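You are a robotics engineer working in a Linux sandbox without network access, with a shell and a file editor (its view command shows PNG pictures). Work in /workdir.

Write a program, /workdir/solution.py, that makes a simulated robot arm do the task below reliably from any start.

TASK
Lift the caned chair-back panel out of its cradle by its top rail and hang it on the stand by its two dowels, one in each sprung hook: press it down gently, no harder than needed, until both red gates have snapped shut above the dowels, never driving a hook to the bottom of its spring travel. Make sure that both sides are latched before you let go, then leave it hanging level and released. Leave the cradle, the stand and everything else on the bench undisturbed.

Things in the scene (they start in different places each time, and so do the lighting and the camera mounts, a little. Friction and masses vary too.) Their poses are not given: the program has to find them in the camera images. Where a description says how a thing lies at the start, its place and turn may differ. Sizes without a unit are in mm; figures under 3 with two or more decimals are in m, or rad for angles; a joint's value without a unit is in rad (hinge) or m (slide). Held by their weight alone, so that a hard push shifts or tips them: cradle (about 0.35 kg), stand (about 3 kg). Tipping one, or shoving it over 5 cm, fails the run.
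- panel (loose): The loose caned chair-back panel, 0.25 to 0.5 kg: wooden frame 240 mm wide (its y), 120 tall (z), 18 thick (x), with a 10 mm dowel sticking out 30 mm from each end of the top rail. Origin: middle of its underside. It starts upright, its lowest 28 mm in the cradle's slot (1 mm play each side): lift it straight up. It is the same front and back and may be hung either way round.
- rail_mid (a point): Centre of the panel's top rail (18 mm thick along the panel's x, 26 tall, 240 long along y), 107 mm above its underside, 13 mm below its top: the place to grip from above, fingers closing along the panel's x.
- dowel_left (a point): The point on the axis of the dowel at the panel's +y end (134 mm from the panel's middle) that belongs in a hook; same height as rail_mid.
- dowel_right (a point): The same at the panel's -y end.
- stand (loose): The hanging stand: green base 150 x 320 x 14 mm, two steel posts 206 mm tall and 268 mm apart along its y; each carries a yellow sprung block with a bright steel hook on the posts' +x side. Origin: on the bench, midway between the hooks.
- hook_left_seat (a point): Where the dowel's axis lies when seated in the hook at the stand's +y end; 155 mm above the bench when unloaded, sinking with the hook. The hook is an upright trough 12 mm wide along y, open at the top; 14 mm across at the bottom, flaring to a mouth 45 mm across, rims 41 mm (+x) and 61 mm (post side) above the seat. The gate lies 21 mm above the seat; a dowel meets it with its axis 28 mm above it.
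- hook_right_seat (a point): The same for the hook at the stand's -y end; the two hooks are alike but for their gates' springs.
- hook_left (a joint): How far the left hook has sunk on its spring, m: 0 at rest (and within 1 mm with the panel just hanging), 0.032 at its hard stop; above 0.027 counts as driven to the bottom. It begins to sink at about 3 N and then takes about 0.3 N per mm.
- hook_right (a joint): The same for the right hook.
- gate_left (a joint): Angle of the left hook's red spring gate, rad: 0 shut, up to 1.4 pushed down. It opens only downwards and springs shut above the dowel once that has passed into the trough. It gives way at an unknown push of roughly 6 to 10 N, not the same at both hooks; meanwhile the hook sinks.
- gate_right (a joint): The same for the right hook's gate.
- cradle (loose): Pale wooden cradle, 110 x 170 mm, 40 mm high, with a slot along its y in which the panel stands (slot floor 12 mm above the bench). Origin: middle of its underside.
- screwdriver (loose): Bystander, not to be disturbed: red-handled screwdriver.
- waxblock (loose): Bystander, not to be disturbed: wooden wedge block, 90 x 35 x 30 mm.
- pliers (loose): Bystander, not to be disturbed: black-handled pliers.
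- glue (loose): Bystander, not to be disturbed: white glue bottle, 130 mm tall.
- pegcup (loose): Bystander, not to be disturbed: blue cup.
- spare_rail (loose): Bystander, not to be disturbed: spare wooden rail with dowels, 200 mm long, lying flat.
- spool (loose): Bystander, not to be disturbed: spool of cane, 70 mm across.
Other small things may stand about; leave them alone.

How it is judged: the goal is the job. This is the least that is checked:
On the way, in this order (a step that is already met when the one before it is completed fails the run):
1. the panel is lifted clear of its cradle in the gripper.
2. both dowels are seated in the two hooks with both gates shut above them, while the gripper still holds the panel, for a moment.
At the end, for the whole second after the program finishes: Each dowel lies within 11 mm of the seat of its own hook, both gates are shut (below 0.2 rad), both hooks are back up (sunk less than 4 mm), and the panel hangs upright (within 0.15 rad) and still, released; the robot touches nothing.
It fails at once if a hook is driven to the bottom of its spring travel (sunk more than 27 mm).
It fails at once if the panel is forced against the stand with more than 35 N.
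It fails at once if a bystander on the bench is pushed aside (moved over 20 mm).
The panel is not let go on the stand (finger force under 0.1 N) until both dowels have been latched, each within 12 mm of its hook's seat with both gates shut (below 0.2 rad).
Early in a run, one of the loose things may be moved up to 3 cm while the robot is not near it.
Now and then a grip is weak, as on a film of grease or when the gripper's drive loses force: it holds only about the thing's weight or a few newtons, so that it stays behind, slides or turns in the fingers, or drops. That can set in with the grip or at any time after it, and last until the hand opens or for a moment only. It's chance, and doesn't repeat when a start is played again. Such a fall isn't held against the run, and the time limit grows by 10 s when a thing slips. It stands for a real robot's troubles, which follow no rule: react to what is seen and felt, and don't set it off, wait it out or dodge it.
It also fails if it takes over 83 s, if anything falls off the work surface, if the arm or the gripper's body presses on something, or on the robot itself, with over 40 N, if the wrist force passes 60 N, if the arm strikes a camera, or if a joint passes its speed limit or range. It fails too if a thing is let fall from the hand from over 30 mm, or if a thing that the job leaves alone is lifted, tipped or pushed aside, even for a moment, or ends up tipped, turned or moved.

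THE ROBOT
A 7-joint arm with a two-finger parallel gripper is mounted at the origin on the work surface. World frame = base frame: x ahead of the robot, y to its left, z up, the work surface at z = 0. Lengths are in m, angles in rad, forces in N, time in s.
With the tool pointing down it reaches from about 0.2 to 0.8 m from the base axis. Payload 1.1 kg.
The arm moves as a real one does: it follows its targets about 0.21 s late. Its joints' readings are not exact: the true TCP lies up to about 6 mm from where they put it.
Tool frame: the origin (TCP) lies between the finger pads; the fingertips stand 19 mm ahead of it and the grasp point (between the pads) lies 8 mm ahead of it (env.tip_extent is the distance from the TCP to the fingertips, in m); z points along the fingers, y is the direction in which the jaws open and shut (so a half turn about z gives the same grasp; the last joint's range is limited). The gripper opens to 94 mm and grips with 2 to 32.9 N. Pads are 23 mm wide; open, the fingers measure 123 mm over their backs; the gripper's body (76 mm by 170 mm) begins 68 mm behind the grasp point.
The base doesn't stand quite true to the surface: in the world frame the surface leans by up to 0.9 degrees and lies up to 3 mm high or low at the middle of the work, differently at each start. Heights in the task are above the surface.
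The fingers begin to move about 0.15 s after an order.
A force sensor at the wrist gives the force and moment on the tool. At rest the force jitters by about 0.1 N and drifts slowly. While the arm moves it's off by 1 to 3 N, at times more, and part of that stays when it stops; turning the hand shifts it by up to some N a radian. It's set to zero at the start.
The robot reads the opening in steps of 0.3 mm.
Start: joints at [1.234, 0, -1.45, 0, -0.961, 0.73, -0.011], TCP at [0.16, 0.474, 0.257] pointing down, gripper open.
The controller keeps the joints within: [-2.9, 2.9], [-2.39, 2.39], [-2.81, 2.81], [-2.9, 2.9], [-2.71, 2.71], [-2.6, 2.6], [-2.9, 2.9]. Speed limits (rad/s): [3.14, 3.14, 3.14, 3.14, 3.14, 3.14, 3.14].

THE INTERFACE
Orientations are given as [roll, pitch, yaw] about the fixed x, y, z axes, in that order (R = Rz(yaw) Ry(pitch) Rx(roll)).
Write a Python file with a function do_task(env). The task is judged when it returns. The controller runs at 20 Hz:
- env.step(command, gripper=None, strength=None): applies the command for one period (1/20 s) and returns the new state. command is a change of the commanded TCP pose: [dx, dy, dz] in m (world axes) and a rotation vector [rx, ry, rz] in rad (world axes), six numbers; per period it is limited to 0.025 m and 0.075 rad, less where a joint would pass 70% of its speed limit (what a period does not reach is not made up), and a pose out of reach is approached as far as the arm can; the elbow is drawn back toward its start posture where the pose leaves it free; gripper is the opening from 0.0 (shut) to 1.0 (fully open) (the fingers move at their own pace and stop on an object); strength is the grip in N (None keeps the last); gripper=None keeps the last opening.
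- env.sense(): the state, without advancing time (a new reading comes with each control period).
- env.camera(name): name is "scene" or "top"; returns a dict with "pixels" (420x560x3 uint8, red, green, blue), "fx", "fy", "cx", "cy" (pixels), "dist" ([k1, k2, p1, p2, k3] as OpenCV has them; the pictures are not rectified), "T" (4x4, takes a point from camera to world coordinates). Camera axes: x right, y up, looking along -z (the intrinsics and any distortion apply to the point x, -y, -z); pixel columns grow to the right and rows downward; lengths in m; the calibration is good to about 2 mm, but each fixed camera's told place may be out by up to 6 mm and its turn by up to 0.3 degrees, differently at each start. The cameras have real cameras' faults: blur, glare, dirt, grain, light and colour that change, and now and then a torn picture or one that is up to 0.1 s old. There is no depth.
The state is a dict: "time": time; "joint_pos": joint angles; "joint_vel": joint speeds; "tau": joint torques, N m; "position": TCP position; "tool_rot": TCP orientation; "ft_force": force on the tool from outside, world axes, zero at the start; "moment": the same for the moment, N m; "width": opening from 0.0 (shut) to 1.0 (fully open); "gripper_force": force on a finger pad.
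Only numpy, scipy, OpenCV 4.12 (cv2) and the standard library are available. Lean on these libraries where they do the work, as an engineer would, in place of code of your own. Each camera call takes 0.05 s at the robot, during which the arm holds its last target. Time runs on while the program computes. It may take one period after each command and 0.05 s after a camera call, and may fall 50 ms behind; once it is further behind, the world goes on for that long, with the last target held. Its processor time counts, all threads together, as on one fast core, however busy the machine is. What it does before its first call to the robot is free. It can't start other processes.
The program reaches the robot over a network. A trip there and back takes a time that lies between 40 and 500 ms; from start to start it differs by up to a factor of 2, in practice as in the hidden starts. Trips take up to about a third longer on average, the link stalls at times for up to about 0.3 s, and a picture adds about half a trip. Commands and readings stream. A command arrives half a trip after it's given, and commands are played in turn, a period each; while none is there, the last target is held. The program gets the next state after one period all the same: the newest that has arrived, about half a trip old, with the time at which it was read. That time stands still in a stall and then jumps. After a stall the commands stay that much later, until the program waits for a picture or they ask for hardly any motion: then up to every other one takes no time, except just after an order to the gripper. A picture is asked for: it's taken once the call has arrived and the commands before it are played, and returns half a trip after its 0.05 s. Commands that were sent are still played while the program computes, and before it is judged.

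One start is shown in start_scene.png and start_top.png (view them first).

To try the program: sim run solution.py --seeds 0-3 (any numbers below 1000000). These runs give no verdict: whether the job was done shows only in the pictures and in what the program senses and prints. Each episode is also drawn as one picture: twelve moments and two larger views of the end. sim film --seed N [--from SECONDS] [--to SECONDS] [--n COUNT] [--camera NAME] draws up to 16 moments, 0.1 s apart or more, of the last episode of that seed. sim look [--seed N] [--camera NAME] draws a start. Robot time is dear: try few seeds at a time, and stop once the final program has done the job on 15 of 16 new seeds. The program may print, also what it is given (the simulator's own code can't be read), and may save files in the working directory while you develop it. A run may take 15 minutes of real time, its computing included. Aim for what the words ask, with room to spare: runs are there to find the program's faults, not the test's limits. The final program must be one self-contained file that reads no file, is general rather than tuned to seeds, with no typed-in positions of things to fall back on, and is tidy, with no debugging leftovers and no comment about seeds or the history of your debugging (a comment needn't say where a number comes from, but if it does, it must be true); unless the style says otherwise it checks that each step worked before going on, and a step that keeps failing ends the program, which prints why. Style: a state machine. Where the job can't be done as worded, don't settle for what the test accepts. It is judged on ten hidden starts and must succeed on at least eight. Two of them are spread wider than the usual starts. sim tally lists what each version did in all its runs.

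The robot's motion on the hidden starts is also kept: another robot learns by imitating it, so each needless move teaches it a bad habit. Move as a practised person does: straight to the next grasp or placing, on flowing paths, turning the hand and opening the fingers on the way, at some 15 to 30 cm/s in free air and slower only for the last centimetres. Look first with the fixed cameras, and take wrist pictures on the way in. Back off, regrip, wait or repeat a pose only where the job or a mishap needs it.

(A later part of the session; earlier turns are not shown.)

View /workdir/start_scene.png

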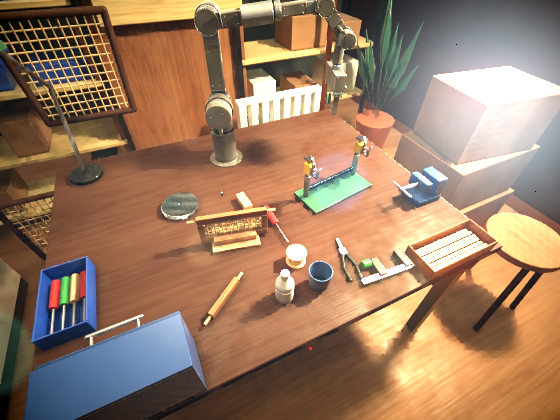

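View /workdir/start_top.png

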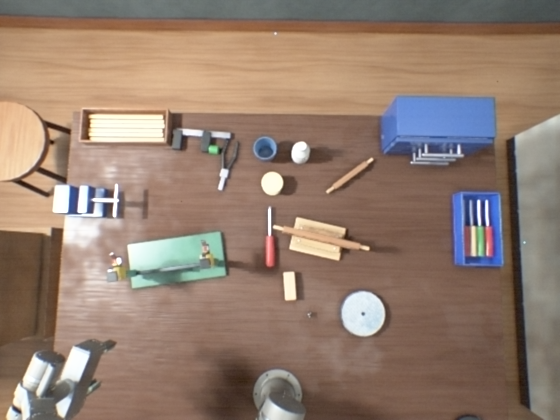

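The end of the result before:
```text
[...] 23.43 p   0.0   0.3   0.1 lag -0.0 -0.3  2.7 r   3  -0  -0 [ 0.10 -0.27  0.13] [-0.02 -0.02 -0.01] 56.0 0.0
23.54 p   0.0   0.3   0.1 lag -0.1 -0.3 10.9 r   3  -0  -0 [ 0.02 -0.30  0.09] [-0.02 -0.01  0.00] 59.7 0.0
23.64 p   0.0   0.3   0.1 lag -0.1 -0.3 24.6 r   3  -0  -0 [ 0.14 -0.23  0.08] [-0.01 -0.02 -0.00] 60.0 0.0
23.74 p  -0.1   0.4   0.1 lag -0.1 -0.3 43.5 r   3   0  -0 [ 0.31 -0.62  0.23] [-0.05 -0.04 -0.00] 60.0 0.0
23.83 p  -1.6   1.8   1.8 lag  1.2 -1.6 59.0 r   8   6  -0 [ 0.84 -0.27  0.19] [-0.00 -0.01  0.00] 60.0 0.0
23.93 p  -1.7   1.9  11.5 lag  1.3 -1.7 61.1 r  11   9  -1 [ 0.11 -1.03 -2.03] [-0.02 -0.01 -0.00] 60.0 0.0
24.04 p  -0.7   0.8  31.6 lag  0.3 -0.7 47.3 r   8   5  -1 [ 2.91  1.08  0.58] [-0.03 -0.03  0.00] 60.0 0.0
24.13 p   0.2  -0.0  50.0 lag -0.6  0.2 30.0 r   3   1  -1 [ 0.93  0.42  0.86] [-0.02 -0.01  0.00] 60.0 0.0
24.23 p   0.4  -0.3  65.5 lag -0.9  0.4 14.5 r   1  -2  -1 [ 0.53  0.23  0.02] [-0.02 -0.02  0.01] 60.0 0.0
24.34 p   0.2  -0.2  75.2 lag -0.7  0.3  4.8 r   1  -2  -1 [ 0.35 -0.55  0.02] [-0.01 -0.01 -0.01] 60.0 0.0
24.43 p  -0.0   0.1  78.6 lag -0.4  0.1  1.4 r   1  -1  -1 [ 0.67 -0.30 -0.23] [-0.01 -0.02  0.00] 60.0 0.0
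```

View /workdir/pics/film_26_4.png

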